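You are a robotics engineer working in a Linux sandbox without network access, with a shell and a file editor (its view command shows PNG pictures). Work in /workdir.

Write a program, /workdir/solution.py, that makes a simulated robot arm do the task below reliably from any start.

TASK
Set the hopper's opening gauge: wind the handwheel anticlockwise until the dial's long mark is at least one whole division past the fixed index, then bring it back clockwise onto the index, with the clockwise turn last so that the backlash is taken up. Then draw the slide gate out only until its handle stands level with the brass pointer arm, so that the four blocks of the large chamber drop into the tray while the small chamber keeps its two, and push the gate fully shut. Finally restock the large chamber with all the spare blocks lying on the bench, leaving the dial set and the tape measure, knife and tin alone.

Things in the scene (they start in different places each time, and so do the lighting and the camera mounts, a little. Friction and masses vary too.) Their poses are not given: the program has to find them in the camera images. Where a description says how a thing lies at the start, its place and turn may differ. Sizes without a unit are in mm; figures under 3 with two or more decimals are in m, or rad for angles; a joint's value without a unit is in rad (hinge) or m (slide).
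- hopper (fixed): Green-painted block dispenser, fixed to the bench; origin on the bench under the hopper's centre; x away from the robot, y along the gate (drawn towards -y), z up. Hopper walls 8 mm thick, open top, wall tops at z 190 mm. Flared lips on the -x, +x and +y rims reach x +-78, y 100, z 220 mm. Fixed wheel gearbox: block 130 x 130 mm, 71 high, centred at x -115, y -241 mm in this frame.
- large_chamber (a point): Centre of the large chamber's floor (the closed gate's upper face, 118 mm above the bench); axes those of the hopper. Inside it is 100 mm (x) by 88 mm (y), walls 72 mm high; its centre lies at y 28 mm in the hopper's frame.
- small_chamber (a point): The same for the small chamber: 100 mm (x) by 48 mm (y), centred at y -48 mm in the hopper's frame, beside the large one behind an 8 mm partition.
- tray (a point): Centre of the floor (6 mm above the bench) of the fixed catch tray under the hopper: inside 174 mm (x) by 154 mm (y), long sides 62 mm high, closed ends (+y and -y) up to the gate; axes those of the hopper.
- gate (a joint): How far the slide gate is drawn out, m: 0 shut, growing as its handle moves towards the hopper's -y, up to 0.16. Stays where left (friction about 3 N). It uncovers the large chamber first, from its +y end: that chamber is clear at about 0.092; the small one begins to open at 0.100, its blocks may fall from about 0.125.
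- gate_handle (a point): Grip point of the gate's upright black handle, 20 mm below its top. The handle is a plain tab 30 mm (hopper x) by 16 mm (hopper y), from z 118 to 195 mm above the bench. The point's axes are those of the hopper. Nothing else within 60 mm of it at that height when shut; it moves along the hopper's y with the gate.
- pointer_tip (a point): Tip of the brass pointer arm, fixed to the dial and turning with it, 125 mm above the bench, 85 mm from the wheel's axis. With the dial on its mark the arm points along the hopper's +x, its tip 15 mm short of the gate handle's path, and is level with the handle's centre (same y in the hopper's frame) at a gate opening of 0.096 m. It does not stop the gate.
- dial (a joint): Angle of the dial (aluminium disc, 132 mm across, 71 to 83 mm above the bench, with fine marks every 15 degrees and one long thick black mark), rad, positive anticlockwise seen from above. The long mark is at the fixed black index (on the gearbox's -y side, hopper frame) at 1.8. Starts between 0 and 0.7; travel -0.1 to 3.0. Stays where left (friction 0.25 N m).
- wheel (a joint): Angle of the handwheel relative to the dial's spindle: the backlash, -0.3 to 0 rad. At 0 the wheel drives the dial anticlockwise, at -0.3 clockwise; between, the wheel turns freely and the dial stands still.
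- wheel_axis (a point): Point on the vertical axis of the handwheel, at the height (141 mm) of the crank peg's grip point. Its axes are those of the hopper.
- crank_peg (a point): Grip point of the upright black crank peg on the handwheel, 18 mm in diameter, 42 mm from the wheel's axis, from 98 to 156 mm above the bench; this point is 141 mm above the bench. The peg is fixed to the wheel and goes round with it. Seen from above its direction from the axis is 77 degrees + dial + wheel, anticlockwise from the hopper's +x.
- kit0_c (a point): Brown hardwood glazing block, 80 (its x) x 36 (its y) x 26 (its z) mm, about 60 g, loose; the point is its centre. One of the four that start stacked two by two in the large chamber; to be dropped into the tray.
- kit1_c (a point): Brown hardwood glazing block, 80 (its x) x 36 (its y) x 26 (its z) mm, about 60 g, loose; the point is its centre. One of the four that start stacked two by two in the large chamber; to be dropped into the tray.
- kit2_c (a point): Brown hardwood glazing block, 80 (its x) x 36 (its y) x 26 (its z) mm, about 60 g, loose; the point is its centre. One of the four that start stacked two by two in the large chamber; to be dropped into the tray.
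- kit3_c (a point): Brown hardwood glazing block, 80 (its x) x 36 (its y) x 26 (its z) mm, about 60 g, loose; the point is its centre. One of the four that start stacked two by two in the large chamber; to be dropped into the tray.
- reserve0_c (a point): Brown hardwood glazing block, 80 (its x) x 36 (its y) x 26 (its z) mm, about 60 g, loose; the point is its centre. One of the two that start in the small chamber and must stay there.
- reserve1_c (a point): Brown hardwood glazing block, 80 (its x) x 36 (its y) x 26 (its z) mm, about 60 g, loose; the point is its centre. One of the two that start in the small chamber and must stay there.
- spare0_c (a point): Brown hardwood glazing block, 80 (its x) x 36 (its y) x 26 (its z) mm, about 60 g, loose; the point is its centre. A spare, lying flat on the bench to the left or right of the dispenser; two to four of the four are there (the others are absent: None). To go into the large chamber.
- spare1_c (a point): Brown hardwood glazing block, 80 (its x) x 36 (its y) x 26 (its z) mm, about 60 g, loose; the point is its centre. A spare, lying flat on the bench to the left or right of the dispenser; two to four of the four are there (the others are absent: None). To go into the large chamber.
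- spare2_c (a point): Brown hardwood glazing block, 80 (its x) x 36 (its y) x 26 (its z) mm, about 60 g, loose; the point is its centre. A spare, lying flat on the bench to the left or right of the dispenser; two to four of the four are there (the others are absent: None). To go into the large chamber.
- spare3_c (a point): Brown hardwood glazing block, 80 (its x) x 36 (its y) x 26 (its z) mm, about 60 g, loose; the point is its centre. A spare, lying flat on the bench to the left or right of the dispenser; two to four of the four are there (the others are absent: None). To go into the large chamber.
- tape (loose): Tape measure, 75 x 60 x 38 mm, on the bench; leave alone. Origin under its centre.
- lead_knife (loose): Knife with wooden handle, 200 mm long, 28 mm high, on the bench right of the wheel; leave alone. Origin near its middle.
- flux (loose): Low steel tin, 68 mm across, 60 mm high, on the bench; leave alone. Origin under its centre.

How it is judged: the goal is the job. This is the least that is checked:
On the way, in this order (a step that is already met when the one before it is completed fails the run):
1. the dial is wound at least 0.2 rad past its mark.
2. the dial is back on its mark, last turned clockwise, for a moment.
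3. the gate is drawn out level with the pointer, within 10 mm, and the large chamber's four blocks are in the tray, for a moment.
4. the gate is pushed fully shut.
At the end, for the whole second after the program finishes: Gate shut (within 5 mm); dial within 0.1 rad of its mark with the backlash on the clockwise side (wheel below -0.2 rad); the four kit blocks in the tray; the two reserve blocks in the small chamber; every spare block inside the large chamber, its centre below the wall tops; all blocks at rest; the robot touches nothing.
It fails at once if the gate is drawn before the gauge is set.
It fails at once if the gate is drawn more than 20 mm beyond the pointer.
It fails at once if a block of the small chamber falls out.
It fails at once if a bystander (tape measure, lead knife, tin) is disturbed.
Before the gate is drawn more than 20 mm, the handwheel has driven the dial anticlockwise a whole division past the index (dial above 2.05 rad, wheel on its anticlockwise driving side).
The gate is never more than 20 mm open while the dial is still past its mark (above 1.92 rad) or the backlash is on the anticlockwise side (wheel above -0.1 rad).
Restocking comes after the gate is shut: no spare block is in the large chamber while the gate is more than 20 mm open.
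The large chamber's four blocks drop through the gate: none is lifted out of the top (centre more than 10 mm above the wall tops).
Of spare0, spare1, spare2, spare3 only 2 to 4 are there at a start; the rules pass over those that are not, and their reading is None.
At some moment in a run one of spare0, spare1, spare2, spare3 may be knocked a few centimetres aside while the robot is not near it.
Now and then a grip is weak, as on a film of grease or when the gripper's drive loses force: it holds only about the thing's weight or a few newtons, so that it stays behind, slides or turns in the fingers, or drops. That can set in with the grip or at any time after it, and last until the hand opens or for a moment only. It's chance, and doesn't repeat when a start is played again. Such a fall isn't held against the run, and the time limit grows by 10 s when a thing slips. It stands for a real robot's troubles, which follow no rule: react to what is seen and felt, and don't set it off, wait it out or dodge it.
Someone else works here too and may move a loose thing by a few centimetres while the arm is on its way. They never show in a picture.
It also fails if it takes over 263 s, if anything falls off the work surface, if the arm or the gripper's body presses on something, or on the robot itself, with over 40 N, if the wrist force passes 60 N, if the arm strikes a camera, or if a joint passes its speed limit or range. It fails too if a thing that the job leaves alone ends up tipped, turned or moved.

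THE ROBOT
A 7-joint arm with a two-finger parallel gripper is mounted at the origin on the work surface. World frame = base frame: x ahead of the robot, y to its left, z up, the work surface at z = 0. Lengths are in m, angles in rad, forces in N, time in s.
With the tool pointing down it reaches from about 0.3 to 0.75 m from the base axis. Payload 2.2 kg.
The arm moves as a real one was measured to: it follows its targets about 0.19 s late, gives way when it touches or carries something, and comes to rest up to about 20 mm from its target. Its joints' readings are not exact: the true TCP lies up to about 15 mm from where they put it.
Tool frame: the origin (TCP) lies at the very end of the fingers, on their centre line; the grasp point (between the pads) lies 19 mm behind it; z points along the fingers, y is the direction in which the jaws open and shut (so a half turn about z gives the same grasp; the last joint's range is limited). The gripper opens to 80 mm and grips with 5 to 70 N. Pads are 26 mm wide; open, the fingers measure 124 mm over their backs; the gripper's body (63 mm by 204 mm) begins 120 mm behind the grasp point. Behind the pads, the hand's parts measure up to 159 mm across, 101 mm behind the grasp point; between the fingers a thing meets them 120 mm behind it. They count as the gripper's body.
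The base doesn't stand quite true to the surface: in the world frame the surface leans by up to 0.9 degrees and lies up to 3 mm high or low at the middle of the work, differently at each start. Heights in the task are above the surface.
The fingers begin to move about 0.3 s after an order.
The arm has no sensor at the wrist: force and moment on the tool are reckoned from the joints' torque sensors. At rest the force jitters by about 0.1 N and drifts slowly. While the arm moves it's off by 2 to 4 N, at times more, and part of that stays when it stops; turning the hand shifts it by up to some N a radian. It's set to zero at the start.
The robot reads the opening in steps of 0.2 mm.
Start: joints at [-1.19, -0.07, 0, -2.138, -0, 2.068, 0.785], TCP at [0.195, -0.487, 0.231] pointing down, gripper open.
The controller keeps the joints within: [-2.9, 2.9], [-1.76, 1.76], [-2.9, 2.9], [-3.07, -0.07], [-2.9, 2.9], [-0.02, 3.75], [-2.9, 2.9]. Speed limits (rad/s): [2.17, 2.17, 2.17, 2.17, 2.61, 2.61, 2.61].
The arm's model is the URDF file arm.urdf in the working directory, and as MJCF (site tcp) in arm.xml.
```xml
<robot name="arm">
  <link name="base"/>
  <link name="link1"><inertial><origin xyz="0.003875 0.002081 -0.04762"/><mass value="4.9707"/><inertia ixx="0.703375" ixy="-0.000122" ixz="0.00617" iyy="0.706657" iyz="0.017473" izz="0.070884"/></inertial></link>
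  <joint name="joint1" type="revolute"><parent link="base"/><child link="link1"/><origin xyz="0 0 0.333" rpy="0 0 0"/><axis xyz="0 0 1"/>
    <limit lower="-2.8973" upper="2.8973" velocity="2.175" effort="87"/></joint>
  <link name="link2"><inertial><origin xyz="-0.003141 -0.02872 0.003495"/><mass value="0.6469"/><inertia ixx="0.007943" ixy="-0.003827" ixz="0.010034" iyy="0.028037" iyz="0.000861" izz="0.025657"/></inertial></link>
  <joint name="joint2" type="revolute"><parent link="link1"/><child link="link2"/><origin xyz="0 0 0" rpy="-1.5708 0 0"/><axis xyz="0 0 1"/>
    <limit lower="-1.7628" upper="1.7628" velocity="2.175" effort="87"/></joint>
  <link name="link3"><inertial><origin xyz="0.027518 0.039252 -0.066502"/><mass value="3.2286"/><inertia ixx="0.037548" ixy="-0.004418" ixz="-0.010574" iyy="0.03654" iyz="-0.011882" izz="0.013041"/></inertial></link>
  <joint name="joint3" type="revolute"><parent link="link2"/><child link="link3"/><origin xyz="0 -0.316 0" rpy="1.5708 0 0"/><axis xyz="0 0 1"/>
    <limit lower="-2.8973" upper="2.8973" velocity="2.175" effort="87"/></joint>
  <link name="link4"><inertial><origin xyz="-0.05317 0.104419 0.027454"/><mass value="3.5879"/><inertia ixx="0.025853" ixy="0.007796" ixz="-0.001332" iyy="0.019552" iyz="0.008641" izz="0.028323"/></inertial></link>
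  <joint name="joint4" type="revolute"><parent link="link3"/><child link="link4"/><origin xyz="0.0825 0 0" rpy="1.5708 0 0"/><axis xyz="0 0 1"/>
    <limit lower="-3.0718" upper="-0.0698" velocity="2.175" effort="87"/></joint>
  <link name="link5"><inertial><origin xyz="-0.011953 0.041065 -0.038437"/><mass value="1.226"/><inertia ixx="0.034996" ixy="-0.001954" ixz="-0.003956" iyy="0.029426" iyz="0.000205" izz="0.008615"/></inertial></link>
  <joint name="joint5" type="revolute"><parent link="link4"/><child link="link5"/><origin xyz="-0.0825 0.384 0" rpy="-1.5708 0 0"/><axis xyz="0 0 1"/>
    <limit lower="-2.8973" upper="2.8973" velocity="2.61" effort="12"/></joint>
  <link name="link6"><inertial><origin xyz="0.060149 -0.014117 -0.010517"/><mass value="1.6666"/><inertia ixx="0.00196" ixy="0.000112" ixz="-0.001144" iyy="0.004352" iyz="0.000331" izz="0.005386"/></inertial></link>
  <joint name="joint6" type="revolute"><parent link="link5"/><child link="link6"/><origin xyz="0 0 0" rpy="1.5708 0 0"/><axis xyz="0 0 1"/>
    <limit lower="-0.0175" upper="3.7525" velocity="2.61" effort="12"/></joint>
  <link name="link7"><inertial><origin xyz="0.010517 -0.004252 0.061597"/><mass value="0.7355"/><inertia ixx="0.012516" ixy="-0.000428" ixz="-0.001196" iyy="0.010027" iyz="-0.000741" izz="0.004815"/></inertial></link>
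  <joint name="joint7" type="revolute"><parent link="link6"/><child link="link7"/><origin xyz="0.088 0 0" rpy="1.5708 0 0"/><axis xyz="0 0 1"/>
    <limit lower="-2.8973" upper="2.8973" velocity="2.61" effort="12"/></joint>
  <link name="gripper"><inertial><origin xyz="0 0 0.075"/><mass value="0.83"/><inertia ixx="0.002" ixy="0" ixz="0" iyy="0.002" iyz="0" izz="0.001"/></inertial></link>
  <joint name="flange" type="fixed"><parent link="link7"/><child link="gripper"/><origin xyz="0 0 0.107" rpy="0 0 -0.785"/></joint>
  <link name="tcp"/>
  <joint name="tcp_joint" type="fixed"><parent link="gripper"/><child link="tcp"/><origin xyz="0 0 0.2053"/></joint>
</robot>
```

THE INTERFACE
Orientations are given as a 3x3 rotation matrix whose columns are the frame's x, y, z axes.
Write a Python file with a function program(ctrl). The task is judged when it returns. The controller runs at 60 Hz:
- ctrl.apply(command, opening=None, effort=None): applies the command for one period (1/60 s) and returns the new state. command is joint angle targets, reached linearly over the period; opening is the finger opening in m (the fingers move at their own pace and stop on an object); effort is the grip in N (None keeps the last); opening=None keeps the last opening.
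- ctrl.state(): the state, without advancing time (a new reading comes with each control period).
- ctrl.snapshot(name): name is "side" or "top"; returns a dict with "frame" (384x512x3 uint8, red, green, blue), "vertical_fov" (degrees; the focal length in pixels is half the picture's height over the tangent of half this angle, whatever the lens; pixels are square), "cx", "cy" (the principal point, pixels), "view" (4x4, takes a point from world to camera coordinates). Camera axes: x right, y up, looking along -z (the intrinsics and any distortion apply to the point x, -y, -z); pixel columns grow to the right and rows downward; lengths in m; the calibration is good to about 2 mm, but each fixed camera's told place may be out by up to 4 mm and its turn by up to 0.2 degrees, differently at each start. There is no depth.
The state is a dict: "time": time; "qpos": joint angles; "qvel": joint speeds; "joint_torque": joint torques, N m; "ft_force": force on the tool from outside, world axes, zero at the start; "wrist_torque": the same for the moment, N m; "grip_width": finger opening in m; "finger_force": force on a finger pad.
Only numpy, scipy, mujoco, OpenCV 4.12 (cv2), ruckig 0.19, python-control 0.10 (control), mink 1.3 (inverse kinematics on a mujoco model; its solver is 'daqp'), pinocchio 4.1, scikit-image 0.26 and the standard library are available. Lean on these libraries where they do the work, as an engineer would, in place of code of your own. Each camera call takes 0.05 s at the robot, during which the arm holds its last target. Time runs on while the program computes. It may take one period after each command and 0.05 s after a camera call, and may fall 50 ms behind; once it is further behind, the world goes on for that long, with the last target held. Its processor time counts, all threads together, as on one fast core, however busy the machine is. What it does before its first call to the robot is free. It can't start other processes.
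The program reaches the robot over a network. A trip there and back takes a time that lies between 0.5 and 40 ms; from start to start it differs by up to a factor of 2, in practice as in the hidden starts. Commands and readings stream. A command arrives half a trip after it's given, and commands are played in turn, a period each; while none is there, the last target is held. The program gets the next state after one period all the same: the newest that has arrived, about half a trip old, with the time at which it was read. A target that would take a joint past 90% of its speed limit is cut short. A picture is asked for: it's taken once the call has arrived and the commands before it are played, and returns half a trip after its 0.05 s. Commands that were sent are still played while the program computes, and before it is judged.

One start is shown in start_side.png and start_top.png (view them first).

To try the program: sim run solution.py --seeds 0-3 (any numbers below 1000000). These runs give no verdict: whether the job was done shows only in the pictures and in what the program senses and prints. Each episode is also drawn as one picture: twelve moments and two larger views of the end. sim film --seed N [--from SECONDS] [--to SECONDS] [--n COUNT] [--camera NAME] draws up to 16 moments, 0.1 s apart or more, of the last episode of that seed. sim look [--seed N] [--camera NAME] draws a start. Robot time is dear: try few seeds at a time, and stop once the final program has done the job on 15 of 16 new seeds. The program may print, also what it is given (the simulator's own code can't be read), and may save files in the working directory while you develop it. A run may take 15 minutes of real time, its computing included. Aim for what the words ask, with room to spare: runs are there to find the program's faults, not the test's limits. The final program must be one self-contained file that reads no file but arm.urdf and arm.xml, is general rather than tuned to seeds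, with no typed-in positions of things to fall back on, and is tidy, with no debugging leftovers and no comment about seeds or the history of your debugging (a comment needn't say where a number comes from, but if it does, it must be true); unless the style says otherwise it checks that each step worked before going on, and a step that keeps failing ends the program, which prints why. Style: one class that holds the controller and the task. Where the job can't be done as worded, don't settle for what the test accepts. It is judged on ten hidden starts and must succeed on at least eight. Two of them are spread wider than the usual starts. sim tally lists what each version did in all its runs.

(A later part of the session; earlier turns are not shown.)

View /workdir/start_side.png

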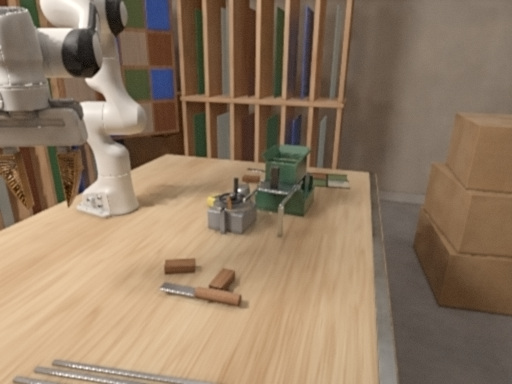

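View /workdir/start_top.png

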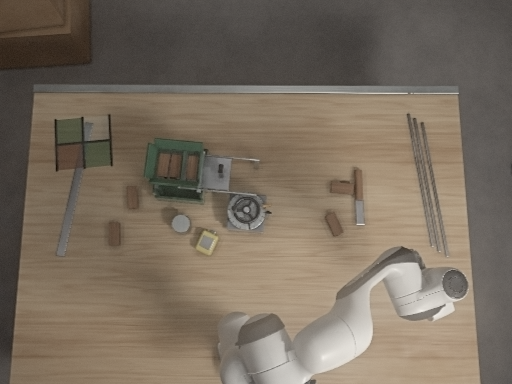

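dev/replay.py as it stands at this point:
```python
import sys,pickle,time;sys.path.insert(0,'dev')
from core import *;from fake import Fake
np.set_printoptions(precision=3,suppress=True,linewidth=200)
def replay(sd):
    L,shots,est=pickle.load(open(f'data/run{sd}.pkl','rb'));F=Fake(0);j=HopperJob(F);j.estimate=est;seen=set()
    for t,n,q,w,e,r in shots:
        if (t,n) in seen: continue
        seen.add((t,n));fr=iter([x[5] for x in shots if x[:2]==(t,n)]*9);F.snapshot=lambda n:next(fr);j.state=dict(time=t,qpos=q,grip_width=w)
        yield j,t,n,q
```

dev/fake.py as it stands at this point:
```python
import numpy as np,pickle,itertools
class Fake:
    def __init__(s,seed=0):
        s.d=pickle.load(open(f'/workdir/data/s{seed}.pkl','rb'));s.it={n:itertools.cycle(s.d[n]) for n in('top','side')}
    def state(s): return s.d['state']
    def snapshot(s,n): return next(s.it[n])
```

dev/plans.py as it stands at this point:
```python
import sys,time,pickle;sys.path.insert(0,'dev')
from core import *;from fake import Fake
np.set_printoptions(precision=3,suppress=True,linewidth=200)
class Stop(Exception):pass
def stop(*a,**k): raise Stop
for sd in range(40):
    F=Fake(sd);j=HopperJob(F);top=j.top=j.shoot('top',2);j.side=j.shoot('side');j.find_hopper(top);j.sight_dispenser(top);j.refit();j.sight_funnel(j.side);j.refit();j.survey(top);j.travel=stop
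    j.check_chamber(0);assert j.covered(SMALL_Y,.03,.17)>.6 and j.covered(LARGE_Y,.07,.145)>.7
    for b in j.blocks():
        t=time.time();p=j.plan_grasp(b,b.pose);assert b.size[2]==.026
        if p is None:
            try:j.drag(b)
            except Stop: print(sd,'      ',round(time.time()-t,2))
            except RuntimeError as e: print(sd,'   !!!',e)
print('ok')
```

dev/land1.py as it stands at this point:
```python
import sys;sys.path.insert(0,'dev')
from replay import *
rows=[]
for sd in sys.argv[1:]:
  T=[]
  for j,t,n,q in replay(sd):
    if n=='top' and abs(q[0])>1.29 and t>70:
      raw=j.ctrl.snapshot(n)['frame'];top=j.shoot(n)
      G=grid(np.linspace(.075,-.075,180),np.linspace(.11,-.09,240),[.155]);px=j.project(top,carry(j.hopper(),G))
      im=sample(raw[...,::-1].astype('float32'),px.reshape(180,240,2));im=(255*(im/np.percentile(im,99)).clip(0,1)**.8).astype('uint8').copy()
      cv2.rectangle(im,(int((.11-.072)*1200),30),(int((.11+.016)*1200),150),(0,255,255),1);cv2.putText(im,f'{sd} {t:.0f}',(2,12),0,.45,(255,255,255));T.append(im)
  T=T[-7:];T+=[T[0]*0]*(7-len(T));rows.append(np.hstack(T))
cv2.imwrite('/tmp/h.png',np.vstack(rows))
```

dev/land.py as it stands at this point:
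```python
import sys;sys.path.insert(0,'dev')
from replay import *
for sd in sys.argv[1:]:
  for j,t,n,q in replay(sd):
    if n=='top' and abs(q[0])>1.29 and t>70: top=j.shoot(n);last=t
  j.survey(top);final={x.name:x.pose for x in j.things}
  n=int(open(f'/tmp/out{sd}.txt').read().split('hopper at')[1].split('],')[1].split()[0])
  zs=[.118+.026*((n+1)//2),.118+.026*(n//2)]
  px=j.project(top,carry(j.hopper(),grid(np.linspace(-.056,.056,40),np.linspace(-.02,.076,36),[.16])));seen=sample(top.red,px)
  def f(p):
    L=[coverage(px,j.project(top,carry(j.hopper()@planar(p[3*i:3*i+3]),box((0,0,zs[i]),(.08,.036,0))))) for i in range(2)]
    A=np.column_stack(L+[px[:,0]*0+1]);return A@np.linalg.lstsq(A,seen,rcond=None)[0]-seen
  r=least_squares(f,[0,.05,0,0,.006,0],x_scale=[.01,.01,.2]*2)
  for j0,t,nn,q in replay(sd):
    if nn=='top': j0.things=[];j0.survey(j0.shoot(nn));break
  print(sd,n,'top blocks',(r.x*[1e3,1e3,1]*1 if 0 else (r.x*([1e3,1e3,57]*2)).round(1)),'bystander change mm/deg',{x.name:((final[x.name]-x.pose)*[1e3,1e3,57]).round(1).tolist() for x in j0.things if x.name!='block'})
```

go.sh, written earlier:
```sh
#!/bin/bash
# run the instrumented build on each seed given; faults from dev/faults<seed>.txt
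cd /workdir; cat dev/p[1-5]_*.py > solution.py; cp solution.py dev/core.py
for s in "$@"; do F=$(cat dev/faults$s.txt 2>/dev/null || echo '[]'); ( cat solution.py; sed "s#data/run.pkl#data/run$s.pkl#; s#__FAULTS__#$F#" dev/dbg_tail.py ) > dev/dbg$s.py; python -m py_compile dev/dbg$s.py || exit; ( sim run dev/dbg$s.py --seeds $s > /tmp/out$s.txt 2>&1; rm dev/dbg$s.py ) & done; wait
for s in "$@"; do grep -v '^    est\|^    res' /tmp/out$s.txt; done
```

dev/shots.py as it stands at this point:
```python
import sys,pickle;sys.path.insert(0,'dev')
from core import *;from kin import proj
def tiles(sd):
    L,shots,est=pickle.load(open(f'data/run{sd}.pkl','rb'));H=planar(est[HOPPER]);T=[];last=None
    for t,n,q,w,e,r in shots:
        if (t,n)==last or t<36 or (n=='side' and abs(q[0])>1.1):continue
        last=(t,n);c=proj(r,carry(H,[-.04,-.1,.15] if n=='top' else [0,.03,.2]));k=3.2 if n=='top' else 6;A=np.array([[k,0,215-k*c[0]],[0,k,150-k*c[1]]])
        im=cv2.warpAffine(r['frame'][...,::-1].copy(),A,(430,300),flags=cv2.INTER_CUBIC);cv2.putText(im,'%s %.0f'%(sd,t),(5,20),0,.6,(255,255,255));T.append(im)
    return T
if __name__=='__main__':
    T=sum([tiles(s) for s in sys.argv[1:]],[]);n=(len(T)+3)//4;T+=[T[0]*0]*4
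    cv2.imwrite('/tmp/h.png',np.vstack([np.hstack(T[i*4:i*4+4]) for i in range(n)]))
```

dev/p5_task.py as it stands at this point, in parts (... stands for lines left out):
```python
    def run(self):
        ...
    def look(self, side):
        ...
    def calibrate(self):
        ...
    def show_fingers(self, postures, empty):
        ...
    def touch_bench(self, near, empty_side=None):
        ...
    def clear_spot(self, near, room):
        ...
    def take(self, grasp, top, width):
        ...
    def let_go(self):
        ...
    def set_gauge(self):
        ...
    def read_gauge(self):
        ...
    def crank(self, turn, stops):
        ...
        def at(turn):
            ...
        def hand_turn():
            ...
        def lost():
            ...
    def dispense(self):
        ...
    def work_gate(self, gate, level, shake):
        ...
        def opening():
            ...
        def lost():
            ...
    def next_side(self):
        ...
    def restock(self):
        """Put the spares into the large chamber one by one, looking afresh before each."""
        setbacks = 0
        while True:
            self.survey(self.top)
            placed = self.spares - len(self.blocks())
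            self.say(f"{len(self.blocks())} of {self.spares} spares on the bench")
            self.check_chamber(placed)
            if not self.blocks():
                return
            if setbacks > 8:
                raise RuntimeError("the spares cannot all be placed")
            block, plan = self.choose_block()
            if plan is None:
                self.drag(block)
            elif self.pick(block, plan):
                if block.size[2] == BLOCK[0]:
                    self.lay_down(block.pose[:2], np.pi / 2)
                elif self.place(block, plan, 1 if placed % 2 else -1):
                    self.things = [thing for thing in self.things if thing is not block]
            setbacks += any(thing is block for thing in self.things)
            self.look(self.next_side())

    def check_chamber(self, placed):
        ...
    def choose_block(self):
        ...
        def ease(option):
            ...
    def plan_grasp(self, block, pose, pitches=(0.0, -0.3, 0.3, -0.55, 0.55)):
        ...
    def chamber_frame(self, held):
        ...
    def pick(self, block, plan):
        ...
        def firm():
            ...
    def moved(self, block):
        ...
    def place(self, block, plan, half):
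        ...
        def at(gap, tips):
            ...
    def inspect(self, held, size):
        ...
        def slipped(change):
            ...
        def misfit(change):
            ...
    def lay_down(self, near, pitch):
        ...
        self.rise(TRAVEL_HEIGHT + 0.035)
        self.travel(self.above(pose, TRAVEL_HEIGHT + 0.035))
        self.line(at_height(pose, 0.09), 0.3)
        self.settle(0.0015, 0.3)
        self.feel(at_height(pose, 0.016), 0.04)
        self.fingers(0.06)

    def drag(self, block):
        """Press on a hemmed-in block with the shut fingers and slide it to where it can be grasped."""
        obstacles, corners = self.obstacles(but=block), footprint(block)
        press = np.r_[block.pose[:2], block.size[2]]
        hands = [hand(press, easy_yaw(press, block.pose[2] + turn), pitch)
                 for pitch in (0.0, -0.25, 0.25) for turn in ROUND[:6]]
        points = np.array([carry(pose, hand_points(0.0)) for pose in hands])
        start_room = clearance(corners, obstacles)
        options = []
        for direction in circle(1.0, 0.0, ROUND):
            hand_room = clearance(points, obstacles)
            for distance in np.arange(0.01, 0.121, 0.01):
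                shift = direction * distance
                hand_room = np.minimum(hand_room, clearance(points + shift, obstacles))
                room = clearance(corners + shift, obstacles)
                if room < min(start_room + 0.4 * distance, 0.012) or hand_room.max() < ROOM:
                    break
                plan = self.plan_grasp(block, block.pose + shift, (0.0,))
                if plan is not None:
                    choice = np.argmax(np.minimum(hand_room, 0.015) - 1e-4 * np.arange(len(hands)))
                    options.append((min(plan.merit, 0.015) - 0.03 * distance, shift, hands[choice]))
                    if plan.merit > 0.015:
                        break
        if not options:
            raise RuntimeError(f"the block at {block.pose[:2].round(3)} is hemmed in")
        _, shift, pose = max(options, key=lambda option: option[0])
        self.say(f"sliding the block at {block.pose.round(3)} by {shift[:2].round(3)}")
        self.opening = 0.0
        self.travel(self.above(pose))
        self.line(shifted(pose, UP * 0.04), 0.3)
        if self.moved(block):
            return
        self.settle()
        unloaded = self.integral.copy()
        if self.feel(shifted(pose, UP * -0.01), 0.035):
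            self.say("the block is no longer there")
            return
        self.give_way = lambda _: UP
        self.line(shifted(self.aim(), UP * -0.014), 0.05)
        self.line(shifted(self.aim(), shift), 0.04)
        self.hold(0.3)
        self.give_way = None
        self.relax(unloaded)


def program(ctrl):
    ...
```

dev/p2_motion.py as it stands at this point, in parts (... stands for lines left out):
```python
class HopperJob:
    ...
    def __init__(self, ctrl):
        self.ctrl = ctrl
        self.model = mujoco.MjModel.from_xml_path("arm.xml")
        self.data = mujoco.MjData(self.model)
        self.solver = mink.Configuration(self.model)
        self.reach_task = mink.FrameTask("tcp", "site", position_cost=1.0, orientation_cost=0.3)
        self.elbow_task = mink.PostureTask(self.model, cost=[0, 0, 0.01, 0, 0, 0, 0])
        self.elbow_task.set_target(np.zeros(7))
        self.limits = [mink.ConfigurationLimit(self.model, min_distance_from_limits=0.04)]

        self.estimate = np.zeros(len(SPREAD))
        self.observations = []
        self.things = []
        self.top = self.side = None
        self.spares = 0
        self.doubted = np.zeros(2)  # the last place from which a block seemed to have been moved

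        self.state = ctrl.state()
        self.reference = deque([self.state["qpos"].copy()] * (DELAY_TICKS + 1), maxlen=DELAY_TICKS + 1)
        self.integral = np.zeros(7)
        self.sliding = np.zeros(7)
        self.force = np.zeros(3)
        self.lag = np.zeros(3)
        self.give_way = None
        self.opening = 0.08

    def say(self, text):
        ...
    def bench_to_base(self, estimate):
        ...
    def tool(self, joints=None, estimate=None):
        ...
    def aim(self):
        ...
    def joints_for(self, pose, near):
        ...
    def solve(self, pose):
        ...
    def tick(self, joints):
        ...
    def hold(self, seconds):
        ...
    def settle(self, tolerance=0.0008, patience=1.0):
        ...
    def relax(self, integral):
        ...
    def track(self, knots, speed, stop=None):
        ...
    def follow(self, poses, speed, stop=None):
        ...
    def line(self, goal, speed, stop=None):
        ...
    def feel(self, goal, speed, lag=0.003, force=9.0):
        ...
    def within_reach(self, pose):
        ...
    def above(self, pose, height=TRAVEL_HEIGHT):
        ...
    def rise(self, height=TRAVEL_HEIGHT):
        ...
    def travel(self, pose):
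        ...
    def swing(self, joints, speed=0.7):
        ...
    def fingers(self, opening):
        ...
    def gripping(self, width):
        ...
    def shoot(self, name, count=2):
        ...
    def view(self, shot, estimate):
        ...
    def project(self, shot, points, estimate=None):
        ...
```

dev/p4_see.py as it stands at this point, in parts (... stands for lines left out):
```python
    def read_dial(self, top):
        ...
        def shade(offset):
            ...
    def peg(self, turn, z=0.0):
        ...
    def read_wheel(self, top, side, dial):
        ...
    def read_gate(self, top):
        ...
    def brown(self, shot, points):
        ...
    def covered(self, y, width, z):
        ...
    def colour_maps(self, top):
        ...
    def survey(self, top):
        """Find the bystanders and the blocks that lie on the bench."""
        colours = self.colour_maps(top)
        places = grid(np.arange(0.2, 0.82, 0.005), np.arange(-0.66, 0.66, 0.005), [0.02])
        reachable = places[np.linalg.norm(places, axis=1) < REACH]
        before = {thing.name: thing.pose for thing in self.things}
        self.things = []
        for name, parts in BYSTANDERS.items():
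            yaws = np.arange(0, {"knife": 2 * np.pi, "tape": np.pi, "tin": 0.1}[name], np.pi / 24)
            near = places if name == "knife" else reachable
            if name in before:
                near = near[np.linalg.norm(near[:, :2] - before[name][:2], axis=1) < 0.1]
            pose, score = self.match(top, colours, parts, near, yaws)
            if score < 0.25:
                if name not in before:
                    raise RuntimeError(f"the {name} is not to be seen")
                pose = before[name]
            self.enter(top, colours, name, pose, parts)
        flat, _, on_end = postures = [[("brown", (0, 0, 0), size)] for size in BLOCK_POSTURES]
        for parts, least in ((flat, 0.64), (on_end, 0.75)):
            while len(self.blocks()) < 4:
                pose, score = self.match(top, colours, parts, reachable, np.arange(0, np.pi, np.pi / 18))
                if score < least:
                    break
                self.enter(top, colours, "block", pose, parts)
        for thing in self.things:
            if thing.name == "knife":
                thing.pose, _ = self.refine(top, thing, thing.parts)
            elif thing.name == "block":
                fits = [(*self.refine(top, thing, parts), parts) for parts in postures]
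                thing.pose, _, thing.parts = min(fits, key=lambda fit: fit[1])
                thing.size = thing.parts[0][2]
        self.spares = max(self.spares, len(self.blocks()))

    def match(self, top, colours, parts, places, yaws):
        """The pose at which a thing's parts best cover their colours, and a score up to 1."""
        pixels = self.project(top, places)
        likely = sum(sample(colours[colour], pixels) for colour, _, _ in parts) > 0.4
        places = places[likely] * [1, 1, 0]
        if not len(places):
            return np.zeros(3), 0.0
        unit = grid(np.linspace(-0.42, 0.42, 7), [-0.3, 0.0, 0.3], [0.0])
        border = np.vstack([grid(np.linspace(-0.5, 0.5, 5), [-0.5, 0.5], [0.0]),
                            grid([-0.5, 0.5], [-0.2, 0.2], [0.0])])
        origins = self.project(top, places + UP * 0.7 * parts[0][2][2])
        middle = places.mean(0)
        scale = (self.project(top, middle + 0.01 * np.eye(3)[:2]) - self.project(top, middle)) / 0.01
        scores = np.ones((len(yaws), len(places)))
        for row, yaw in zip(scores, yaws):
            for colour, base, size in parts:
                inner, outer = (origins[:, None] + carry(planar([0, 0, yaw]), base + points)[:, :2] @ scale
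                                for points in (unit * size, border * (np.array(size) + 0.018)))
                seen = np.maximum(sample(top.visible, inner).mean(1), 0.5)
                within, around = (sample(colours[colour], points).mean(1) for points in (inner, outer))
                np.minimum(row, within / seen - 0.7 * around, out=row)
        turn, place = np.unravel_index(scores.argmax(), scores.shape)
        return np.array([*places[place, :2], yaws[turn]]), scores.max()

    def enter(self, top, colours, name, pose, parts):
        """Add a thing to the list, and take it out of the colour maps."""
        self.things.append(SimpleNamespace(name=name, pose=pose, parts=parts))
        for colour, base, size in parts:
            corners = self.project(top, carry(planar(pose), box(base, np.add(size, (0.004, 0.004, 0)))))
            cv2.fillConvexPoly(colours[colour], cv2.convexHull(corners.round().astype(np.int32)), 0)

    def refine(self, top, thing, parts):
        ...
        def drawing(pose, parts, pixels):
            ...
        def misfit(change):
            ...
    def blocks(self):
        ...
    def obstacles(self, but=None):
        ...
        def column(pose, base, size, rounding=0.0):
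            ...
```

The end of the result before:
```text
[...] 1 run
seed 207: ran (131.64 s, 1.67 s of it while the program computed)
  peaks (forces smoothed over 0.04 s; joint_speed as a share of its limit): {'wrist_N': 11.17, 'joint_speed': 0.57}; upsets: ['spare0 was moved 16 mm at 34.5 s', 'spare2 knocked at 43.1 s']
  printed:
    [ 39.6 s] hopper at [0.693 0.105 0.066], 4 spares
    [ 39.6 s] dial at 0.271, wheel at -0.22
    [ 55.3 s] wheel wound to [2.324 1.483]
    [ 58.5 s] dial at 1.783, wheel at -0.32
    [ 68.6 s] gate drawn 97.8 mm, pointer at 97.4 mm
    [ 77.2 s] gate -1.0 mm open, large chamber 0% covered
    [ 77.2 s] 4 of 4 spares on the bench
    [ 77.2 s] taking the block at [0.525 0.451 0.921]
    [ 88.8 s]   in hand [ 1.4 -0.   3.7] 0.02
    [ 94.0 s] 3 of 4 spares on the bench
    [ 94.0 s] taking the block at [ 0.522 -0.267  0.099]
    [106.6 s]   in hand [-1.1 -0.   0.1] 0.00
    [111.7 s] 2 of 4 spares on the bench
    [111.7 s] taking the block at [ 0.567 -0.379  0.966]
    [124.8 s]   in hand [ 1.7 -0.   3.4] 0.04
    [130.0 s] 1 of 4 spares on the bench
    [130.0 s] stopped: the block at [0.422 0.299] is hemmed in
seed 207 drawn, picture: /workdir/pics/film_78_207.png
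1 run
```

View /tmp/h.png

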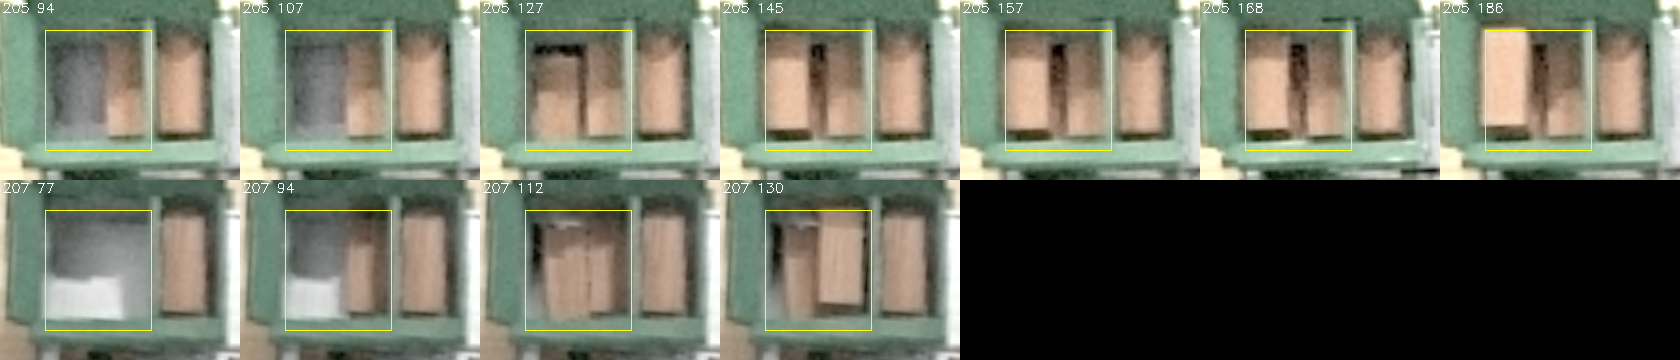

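```bash
cd /workdir && cat > dev/sv.py <<'E'
import sys;sys.path.insert(0,'dev')
from replay import *
T=[]
for a in sys.argv[1:]:
  sd,tt=a.split(':')
  for j,t,n,q in replay(sd):
    if n=='top' and (abs(q[0])>1.35 or t<1):
        raw=j.ctrl.snapshot(n)['frame'];top=j.shoot(n);m0=j.match;sc=[]
        def m(*a): r=m0(*a);sc.append(round(float(r[1]),2));return r
        j.match=m;j.survey(top);j.match=m0;print(sd,t,sc,[(b.pose.round(3).tolist(),b.size[2]) for b in j.blocks()])
        if abs(t-float(tt))<1:
          print([(x.name,x.pose) for x in j.things])
          for img in raw[...,::-1],cv2.cvtColor((255*j.colour_maps(top)['brown']).astype('uint8'),8):
            im=cv2.resize(img[90:,:],None,fx=1.8,fy=1.8,interpolation=cv2.INTER_CUBIC)
            for x in j.things:
              for _,b,s in x.parts:
                u=(j.project(top,carry(planar(x.pose),box(b,s)))-[0,90]+.5)*1.8-.5;cv2.polylines(im,[cv2.convexHull(u.round().astype('int32'))],True,(0,255,0),1)
            T.append(im)
cv2.imwrite('/tmp/h.png',np.vstack([np.hstack(T[i:i+2]) for i in range(0,len(T),2)]))
E
python dev/sv.py 205:127 207:130
```

View /tmp/h.png

```text
205 0.0 [0.88, 0.9, 0.63, 0.99, 0.97, 0.97, 0.93] [([0.503, -0.421, 2.514], np.float64(0.026)), ([0.365, 0.387, 0.03], np.float64(0.026)), ([0.473, 0.297, 1.941], np.float64(0.026)), ([0.611, -0.32, 1.781], np.float64(0.026))]
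205 39.8833 [0.86, 0.91, 0.57, 0.99, 0.97, 0.97, 0.96] [([0.503, -0.421, 2.511], np.float64(0.026)), ([0.365, 0.387, 0.029], np.float64(0.026)), ([0.473, 0.297, 1.945], np.float64(0.026)), ([0.644, -0.353, 1.754], np.float64(0.026))]
205 59.15 [0.86, 0.92, 0.58, 0.99, 0.97, 0.97, 0.96] [([0.503, -0.421, 2.509], np.float64(0.026)), ([0.365, 0.387, 0.029], np.float64(0.026)), ([0.473, 0.297, 1.945], np.float64(0.026)), ([0.644, -0.353, 1.748], np.float64(0.026))]
205 77.4417 [0.86, 0.92, 0.58, 0.99, 0.97, 0.97, 0.97] [([0.503, -0.421, 2.51], np.float64(0.026)), ([0.365, 0.387, 0.031], np.float64(0.026)), ([0.644, -0.353, 1.748], np.float64(0.026)), ([0.473, 0.297, 1.941], np.float64(0.026))]
205 93.875 [0.85, 0.92, 0.58, 0.98, 0.97, 0.97, 0.4, 0.69] [([0.503, -0.421, 2.515], np.float64(0.026)), ([0.473, 0.297, 1.944], np.float64(0.026)), ([0.644, -0.353, 1.754], np.float64(0.026))]
205 107.25 [0.86, 0.92, 0.58, 0.99, 0.99, 0.97, 0.47, 0.74] [([0.642, -0.374, 1.749], np.float64(0.026)), ([0.501, -0.42, 2.537], np.float64(0.026)), ([0.473, 0.297, 1.94], np.float64(0.026))]
205 126.9917 [0.86, 0.91, 0.59, 0.99, 0.97, 0.46, 0.76, 0.34] [([0.501, -0.42, 2.543], np.float64(0.026)), ([0.473, 0.297, 1.934], np.float64(0.026)), ([0.379, 0.114, 2.172], np.float64(0.026))]
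[('knife', array([ 0.741, -0.441,  0.07 ])), ('tin', array([0.395, 0.275, 0.   ])), ('tape', array([0.415, 0.125, 0.131])), ('block', array([ 0.501, -0.42 ,  2.543])), ('block', array([0.473, 0.297, 1.934])), ('block', array([0.379, 0.114, 2.172]))]
205 145.0583 [0.85, 0.92, 0.59, 0.96, 0.44, 0.68] [([0.473, 0.297, 1.939], np.float64(0.026))]
205 157.3667 [0.85, 0.91, 0.57, 0.99, 0.45, 0.72] [([0.501, 0.336, 1.95], np.float64(0.026))]
205 168.2417 [0.85, 0.91, 0.59, 0.97, 0.43, 0.66] [([0.504, 0.341, 1.98], np.float64(0.026))]
205 186.0667 [0.86, 0.91, 0.58, 0.42, 0.69] []
207 0.0 [0.9, 0.9, 0.82, 0.97, 0.97, 0.95, 0.86] [([0.447, 0.336, 0.401], np.float64(0.026)), ([0.522, -0.267, 0.101], np.float64(0.026)), ([0.507, 0.448, 0.929], np.float64(0.026)), ([0.567, -0.379, 0.975], np.float64(0.026))]
207 39.575 [0.94, 0.91, 0.83, 0.97, 0.97, 0.96, 0.87] [([0.522, -0.267, 0.102], np.float64(0.026)), ([0.447, 0.337, 0.393], np.float64(0.026)), ([0.525, 0.451, 0.922], np.float64(0.026)), ([0.567, -0.379, 0.964], np.float64(0.026))]
207 58.4583 [0.93, 0.92, 0.84, 0.96, 0.96, 0.94, 0.84] [([0.525, 0.451, 0.923], np.float64(0.026)), ([0.522, -0.267, 0.099], np.float64(0.026)), ([0.423, 0.299, -0.074], np.float64(0.026)), ([0.567, -0.379, 0.966], np.float64(0.026))]
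207 77.2 [0.93, 0.93, 0.83, 0.97, 0.97, 0.93, 0.86] [([0.522, -0.267, 0.103], np.float64(0.026)), ([0.525, 0.451, 0.921], np.float64(0.026)), ([0.422, 0.299, -0.071], np.float64(0.026)), ([0.567, -0.379, 0.976], np.float64(0.026))]
207 94.0417 [0.93, 0.93, 0.83, 0.96, 0.94, 0.86, 0.34, 0.55] [([0.522, -0.267, 0.099], np.float64(0.026)), ([0.422, 0.299, -0.068], np.float64(0.026)), ([0.567, -0.379, 0.959], np.float64(0.026))]
207 111.6833 [0.94, 0.92, 0.84, 0.92, 0.86, 0.36, 0.58] [([0.423, 0.299, -0.074], np.float64(0.026)), ([0.567, -0.379, 0.966], np.float64(0.026))]
207 130.0 [0.95, 0.92, 0.82, 0.93, 0.35, 0.57] [([0.422, 0.299, -0.075], np.float64(0.026))]
[('knife', array([ 0.702, -0.432,  6.172])), ('tin', array([0.42, 0.25, 0.  ])), ('tape', array([0.4  , 0.085, 0.131])), ('block', array([ 0.422,  0.299, -0.075]))]
```

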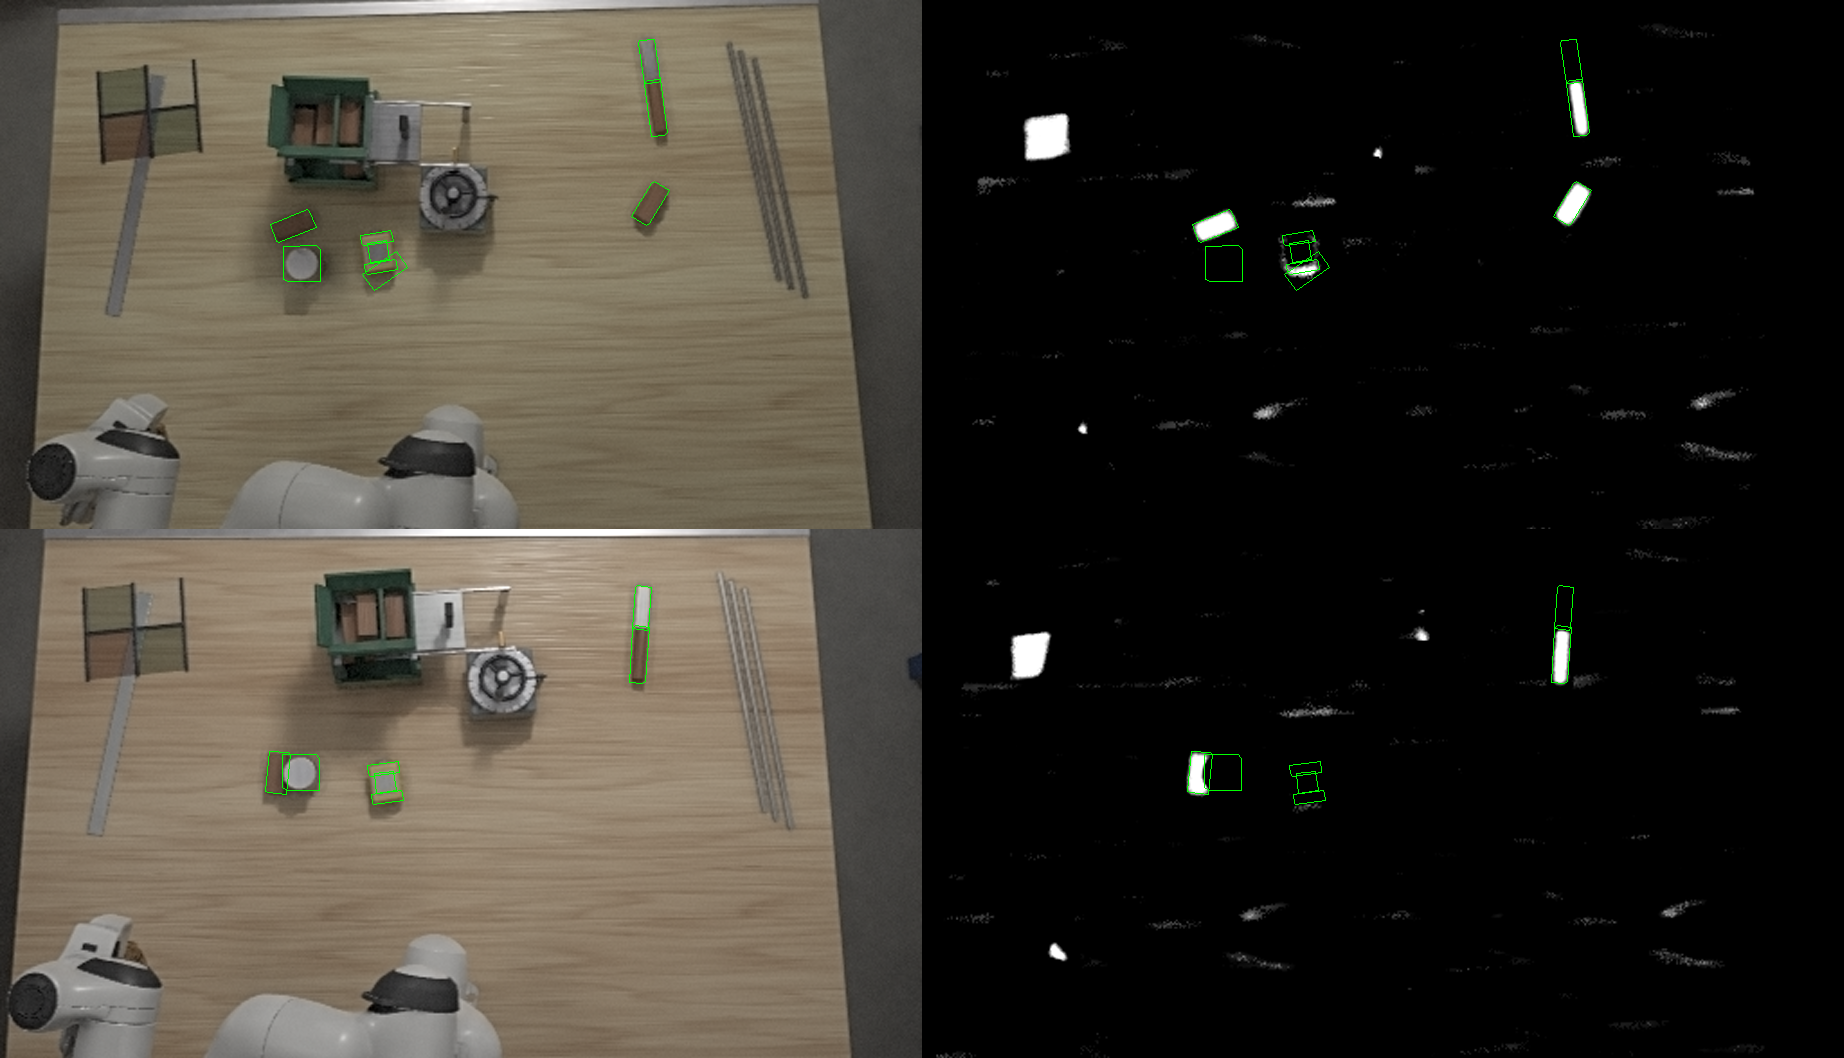

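```bash
cd /workdir && cat > dev/knock.py <<'E'
import sys,time,pickle,copy,os;sys.path.insert(0,'dev')
from core import *;from fake import Fake
from multiprocessing import Pool
np.set_printoptions(precision=3,suppress=True,linewidth=200)
class Stop(Exception):pass
def stop(*a,**k): raise Stop
def one(sd):
    rng=np.random.default_rng(sd);out=[]
    F=Fake(sd);j=HopperJob(F);top=j.top=j.shoot('top',2);j.side=j.shoot('side');j.find_hopper(top);j.sight_dispenser(top);j.refit();j.survey(top);j.travel=stop;j.say=lambda t:None
    others=[t for t in j.things if t.name!='block']
    for b in j.blocks():
      p0=b.pose.copy();j.things=others+[b]
      real=[(p,(.064,.064),z,.032) if r>.03 else (p,(.075,.06),z,r) if r>0 else (p,e,z,r) for p,e,z,r in j.obstacles(but=b)[0:1]+j.obstacles(but=b)[8:11]+j.obstacles(but=b)[12:]]
      for k in range(12):
        a=rng.uniform(0,7);L=rng.uniform(.03,.07);d=np.r_[L*np.cos(a),L*np.sin(a),rng.uniform(-.6,.6)];b.pose=p0
        for s in np.linspace(0,1,40):
            last=b.pose;b.pose=p0+s*d
            if clearance(footprint(b),real)<0: b.pose=last;break
        if j.plan_grasp(b,b.pose) is not None: out.append((0,0));continue
        t=time.time()
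        try:j.drag(b)
        except Stop: out.append((1,time.time()-t))
        except RuntimeError as e:
            out.append((2,time.time()-t));O=j.obstacles(but=b);c=[clearance(footprint(b),[o]) for o in O];i=np.argsort(c)[:3];print(sd,b.pose,i,np.array(c)[i],flush=True)
    return out
R=np.vstack(Pool(os.cpu_count()).map(one,range(40)));print(np.bincount(R[:,0].astype(int)),'max time',R[:,1].max())
E
nproc; OMP_NUM_THREADS=1 python dev/knock.py
```

```text
4
7 [0.511 0.316 0.304] [3 0 1] [-0.005  0.001  0.001]
7 [ 0.507  0.308 -0.076] [3 0 1] [-0.014  0.001  0.001]
22 [ 0.463 -0.318  2.591] [ 9 10 12] [0.    0.014 0.037]
22 [0.487 0.258 2.615] [14 15  3] [-0.002  0.093  0.112]
22 [0.5   0.249 2.579] [14 15  3] [-0.003  0.092  0.102]
[1414   45    5] max time 0.44878220558166504
```

```bash
cd /workdir && cat > /tmp/sub.py <<'E'
def sub(p,*pairs):
    s=open(p).read()
    for a,b in pairs:
        assert s.count(a)==1,(p,a);s=s.replace(a,b)
    open(p,'w').write(s)
E
python - <<'E'
exec(open('/tmp/sub.py').read())
s=open('dev/p5_task.py').read()
a=s.index('    def drag(self, block):');b=s.index('        self.say(f"sliding the block')
s=s[:a]+'''    def plan_drag(self, block):
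        """How to press on a block with the shut fingers, and the shift that frees it for a grasp."""
        obstacles, corners = self.obstacles(but=block), footprint(block)
        options = grid([0.0, -0.2, 0.2], [0.0, -0.18, 0.18], ROUND[:6], [0.0, -0.2, 0.2, -0.4, 0.4, -0.6, 0.6])
        hands = []
        for along, across, turn, lean in options:
            press = carry(planar(block.pose), block.size * [along, across, 1.0])
            hands.append(hand(press, easy_yaw(press, block.pose[2] + turn)) @ rigid([lean, 0, 0], np.zeros(3)))
        hands = np.array(hands)
        points = hand_points(0.0) @ hands[:, :3, :3].transpose(0, 2, 1) + hands[:, None, :3, 3]
        awkwardness = np.abs(options) @ [0.015, 0.015, 0.0002, 0.012]
        hand_room = np.minimum(clearance(points, obstacles), 0.012)
        best = [i for i in np.argsort(awkwardness - hand_room)[:40]
                if hand_room[i] > ROOM and self.within_reach(hands[i])]
        hands, points, awkwardness, hand_room = hands[best], points[best], awkwardness[best], hand_room[best]

        start_room = clearance(corners, obstacles)
        plans = []
        for direction in circle(1.0, 0.0, ROUND):
            room = hand_room
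            for distance in np.arange(0.01, 0.121, 0.01):
                shift = direction * distance
                if clearance(corners + shift, obstacles) < min(start_room + 0.3 * distance, 0.012):
                    break
                room = np.minimum(room, clearance(points + shift, obstacles))
                if not np.any(room > ROOM):
                    break
                grasp = self.plan_grasp(block, block.pose + shift, (0.0,))
                if grasp is not None:
                    merits = np.where(room > ROOM, room - awkwardness, -1.0)
                    plans.append((min(grasp.merit, 0.015) + merits.max() - 0.03 * distance,
                                  hands[merits.argmax()], shift))
                    if grasp.merit > 0.015:
                        break
        if not plans:
            raise RuntimeError(f"the block at {block.pose[:2].round(3)} is hemmed in")
        return max(plans, key=lambda plan: plan[0])[1:]

    def drag(self, block):
        """Press on a hemmed-in block and slide it to where it can be grasped."""
        pose, shift = self.plan_drag(block)
'''+s[b:]
open('dev/p5_task.py','w').write(s)
sub('dev/p5_task.py',('''                    self.things = [thing for thing in self.things if thing is not block]
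''','''                    self.things = [thing for thing in self.things if thing is not block]
                    self.released += 1
'''))
sub('dev/p2_motion.py',("        self.spares = 0\n","        self.spares = self.released = 0  # how many were seen, and how many let go over the chamber\n"))
sub('dev/p4_see.py',('''        for parts, least in ((flat, 0.64), (on_end, 0.75)):
            while len(self.blocks()) < 4:
''','''        # A block on end is easily mistaken: look for one only if a block has gone astray.
        for parts, least, most in ((flat, 0.64, 4), (on_end, 0.75, self.spares)):
            while len(self.blocks()) + self.released < most:
'''),('''        for colour, base, size in parts:
            corners = self.project(top, carry(planar(pose), box(base, np.add(size, (0.004, 0.004, 0)))))
            cv2.fillConvexPoly(colours[colour], cv2.convexHull(corners.round().astype(np.int32)), 0)
''','''        for colour, base, size in parts:
            corners = self.project(top, carry(planar(pose), box(base, np.add(size, (0.004, 0.004, 0)))))
            for tint in (colour, "brown") if colour == "yellow" else (colour,):  # yellow looks brown in shade
                cv2.fillConvexPoly(colours[tint], cv2.convexHull(corners.round().astype(np.int32)), 0)
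'''))
E
cat dev/p[1-5]_*.py > dev/core.py; OMP_NUM_THREADS=1 python dev/knock.py; python dev/sv.py 205:127 | cut -c1-90; python - <<'E'
import sys;sys.path.insert(0,'dev')
from replay import *
for sd,tt in(('207',130),('205',145),('7',96),('9',0)):
  for j,t,n,q in replay(sd):
    if n=='top' and (abs(q[0])>1.35 or t<1) and t<=tt+.5: top=j.shoot(n)
  j.survey(top)
  for b in j.blocks():
    if j.plan_grasp(b,b.pose) is None:
        p,s=j.plan_drag(b);print(sd,b.pose,'press',p[:3,3]-[*b.pose[:2],0],'z',p[:3,2],'y',p[:3,1],s)
E
```

```text
[1414   50] max time 0.5093753337860107
205 0.0 [0.88, 0.9, 0.63, 0.99, 0.97, 0.97, 0.93] [([0.503, -0.421, 2.514], np.float64(0.0
205 39.8833 [0.86, 0.91, 0.57, 0.99, 0.97, 0.97, 0.96] [([0.503, -0.421, 2.511], np.float6
205 59.15 [0.86, 0.92, 0.58, 0.99, 0.97, 0.97, 0.96] [([0.503, -0.421, 2.509], np.float64(
205 77.4417 [0.86, 0.92, 0.58, 0.99, 0.97, 0.97, 0.96] [([0.503, -0.421, 2.51], np.float64
205 93.875 [0.85, 0.92, 0.58, 0.98, 0.97, 0.96, 0.24, 0.35] [([0.503, -0.421, 2.515], np.f
205 107.25 [0.86, 0.92, 0.58, 0.99, 0.99, 0.96, 0.19, 0.34] [([0.642, -0.374, 1.749], np.f
205 126.9917 [0.86, 0.91, 0.59, 0.98, 0.97, 0.2, 0.34] [([0.501, -0.42, 2.543], np.float64
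[('knife', array([ 0.741, -0.441,  0.07 ])), ('tin', array([0.395, 0.275, 0.   ])), ('tape
205 145.0583 [0.85, 0.92, 0.59, 0.96, 0.2, 0.37] [([0.473, 0.297, 1.939], np.float64(0.026
205 157.3667 [0.85, 0.91, 0.57, 0.99, 0.18, 0.33] [([0.501, 0.336, 1.95], np.float64(0.026
205 168.2417 [0.85, 0.91, 0.59, 0.97, 0.22, 0.39] [([0.504, 0.341, 1.98], np.float64(0.026
205 186.0667 [0.86, 0.91, 0.58, 0.2, 0.34] []
207 [ 0.422  0.299 -0.075] press [0.    0.006 0.026] z [-0.029 -0.388 -0.921] y [-0.069 -0.918  0.389] [0.03  0.052 0.   ]
205 [0.473 0.297 1.939] press [0.    0.    0.026] z [ 0.  0. -1.] y [0.628 0.778 0.   ] [0.02  0.035 0.   ]
7 [0.521 0.348 0.134] press [-0.001  0.006  0.026] z [ 0.  0. -1.] y [0.991 0.133 0.   ] [0.   0.08 0.  ]
9 [0.589 0.404 0.332] press [0.    0.    0.026] z [ 0. -0. -1.] y [ 0.755 -0.656  0.   ] [0.015 0.026 0.   ]
```

```bash
cd /workdir && python - <<'E'
exec(open('/tmp/sub.py').read())
sub('dev/p4_see.py',("(on_end, 0.75, self.spares)):\n            while len(self.blocks()) + self.released < most:","(on_end, 0.75, self.spares - self.released)):\n            while len(self.blocks()) < most:"))
E
cat dev/p[1-5]_*.py > dev/core.py; python dev/plans.py | tail -1 && dev/go.sh 205 207; python dev/land1.py 205 207; python dev/land.py 205 207
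```

View /tmp/h.png

```text
ok
seed 205: ran (167.36 s, 1.83 s of it while the program computed)
  peaks (forces smoothed over 0.04 s; joint_speed as a share of its limit): {'wrist_N': 9.9, 'joint_speed': 0.58}; upsets: ['spare0 knocked at 12.6 s', 'spare0 was moved 21 mm at 100.8 s']
  printed:
    [ 39.7 s] hopper at [ 0.644  0.208 -0.066], 4 spares
    [ 39.7 s] dial at 0.593, wheel at -0.18
    [ 56.2 s] wheel wound to [2.322 1.475]
    [ 59.2 s] dial at 1.797, wheel at -0.28
    [ 69.1 s] gate drawn 96.3 mm, pointer at 96.3 mm
    [ 77.5 s] gate -0.5 mm open, large chamber 0% covered
    [ 77.5 s] 4 of 4 spares on the bench
    [ 77.5 s] taking the block at [0.365 0.387 0.03 ]
    [ 92.0 s]   in hand [ 1.  -0.   3.8] 0.07
    [ 97.1 s] 3 of 4 spares on the bench
    [ 97.1 s] taking the block at [ 0.503 -0.421  2.511]
    [110.1 s]   in hand [ 2.1 -0.   4.3] 0.04
    [115.2 s] 2 of 4 spares on the bench
    [115.2 s] taking the block at [ 0.642 -0.374  1.749]
    [130.2 s]   in hand [ 3.9 -0.   4. ] 0.07
    [135.3 s] 1 of 4 spares on the bench
    [135.3 s] sliding the block at [0.473 0.297 1.94 ] by [0.02  0.035]
    [147.6 s] 1 of 4 spares on the bench
    [147.6 s] taking the block at [0.5   0.336 1.958]
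    [160.1 s]   in hand [ 1.1 -0.   3.2] 0.04
    [165.8 s] 0 of 4 spares on the bench
    [165.8 s] done: dial at 1.797, gate -0.5 mm open
seed 205 drawn, picture: /workdir/pics/film_79_205.png
1 run
seed 207: ran (171.62 s, 2.14 s of it while the program computed)
  peaks (forces smoothed over 0.04 s; joint_speed as a share of its limit): {'wrist_N': 10.68, 'joint_speed': 0.58}; upsets: ['spare0 was moved 16 mm at 34.5 s', 'spare2 knocked at 43.1 s']
  printed:
    [ 39.5 s] hopper at [0.694 0.105 0.066], 4 spares
    [ 39.5 s] dial at 0.274, wheel at -0.22
    [ 55.1 s] wheel wound to [2.326 1.481]
    [ 58.3 s] dial at 1.783, wheel at -0.32
    [ 68.5 s] gate drawn 97.5 mm, pointer at 97.4 mm
    [ 77.0 s] gate -1.0 mm open, large chamber 0% covered
    [ 77.0 s] 4 of 4 spares on the bench
    [ 77.0 s] taking the block at [0.525 0.452 0.929]
    [ 85.5 s] the grip is weak
    [ 89.1 s] 4 of 4 spares on the bench
    [ 89.1 s] taking the block at [0.531 0.455 0.908]
    [100.9 s]   in hand [ 2.1 -0.   3.7] 0.03
    [106.1 s] 3 of 4 spares on the bench
    [106.1 s] taking the block at [ 0.522 -0.267  0.103]
    [118.4 s]   in hand [-1.7 -0.   1.5] 0.02
    [123.5 s] 2 of 4 spares on the bench
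    [123.5 s] taking the block at [ 0.567 -0.379  0.974]
    [136.7 s]   in hand [ 1.5 -0.   3.2] 0.04
    [141.9 s] 1 of 4 spares on the bench
    [141.9 s] sliding the block at [ 0.422  0.299 -0.073] by [0.03  0.052]
    [153.3 s] 1 of 4 spares on the bench
    [153.3 s] taking the block at [ 0.454  0.356 -0.04 ]
    [164.5 s]   in hand [-0.3 -0.   1.8] 0.00
    [170.0 s] 0 of 4 spares on the bench
    [170.0 s] done: dial at 1.781, gate -1.0 mm open
seed 207 drawn, picture: /workdir/pics/film_80_207.png
1 run
205 4 top blocks [ 1.9 53.2  2.3 -2.8 13.8  1.3] bystander change mm/deg {'knife': [0.0, -0.0, -0.1], 'tin': [0.0, 0.0, 0.0], 'tape': [0.0, 0.0, 0.0]}
207 4 top blocks [ 3.7 47.7  1.2  5.1  9.3  0.4] bystander change mm/deg {'knife': [0.0, -0.1, 0.0], 'tin': [0.0, 0.0, 0.0], 'tape': [0.0, 0.0, 0.0]}
```

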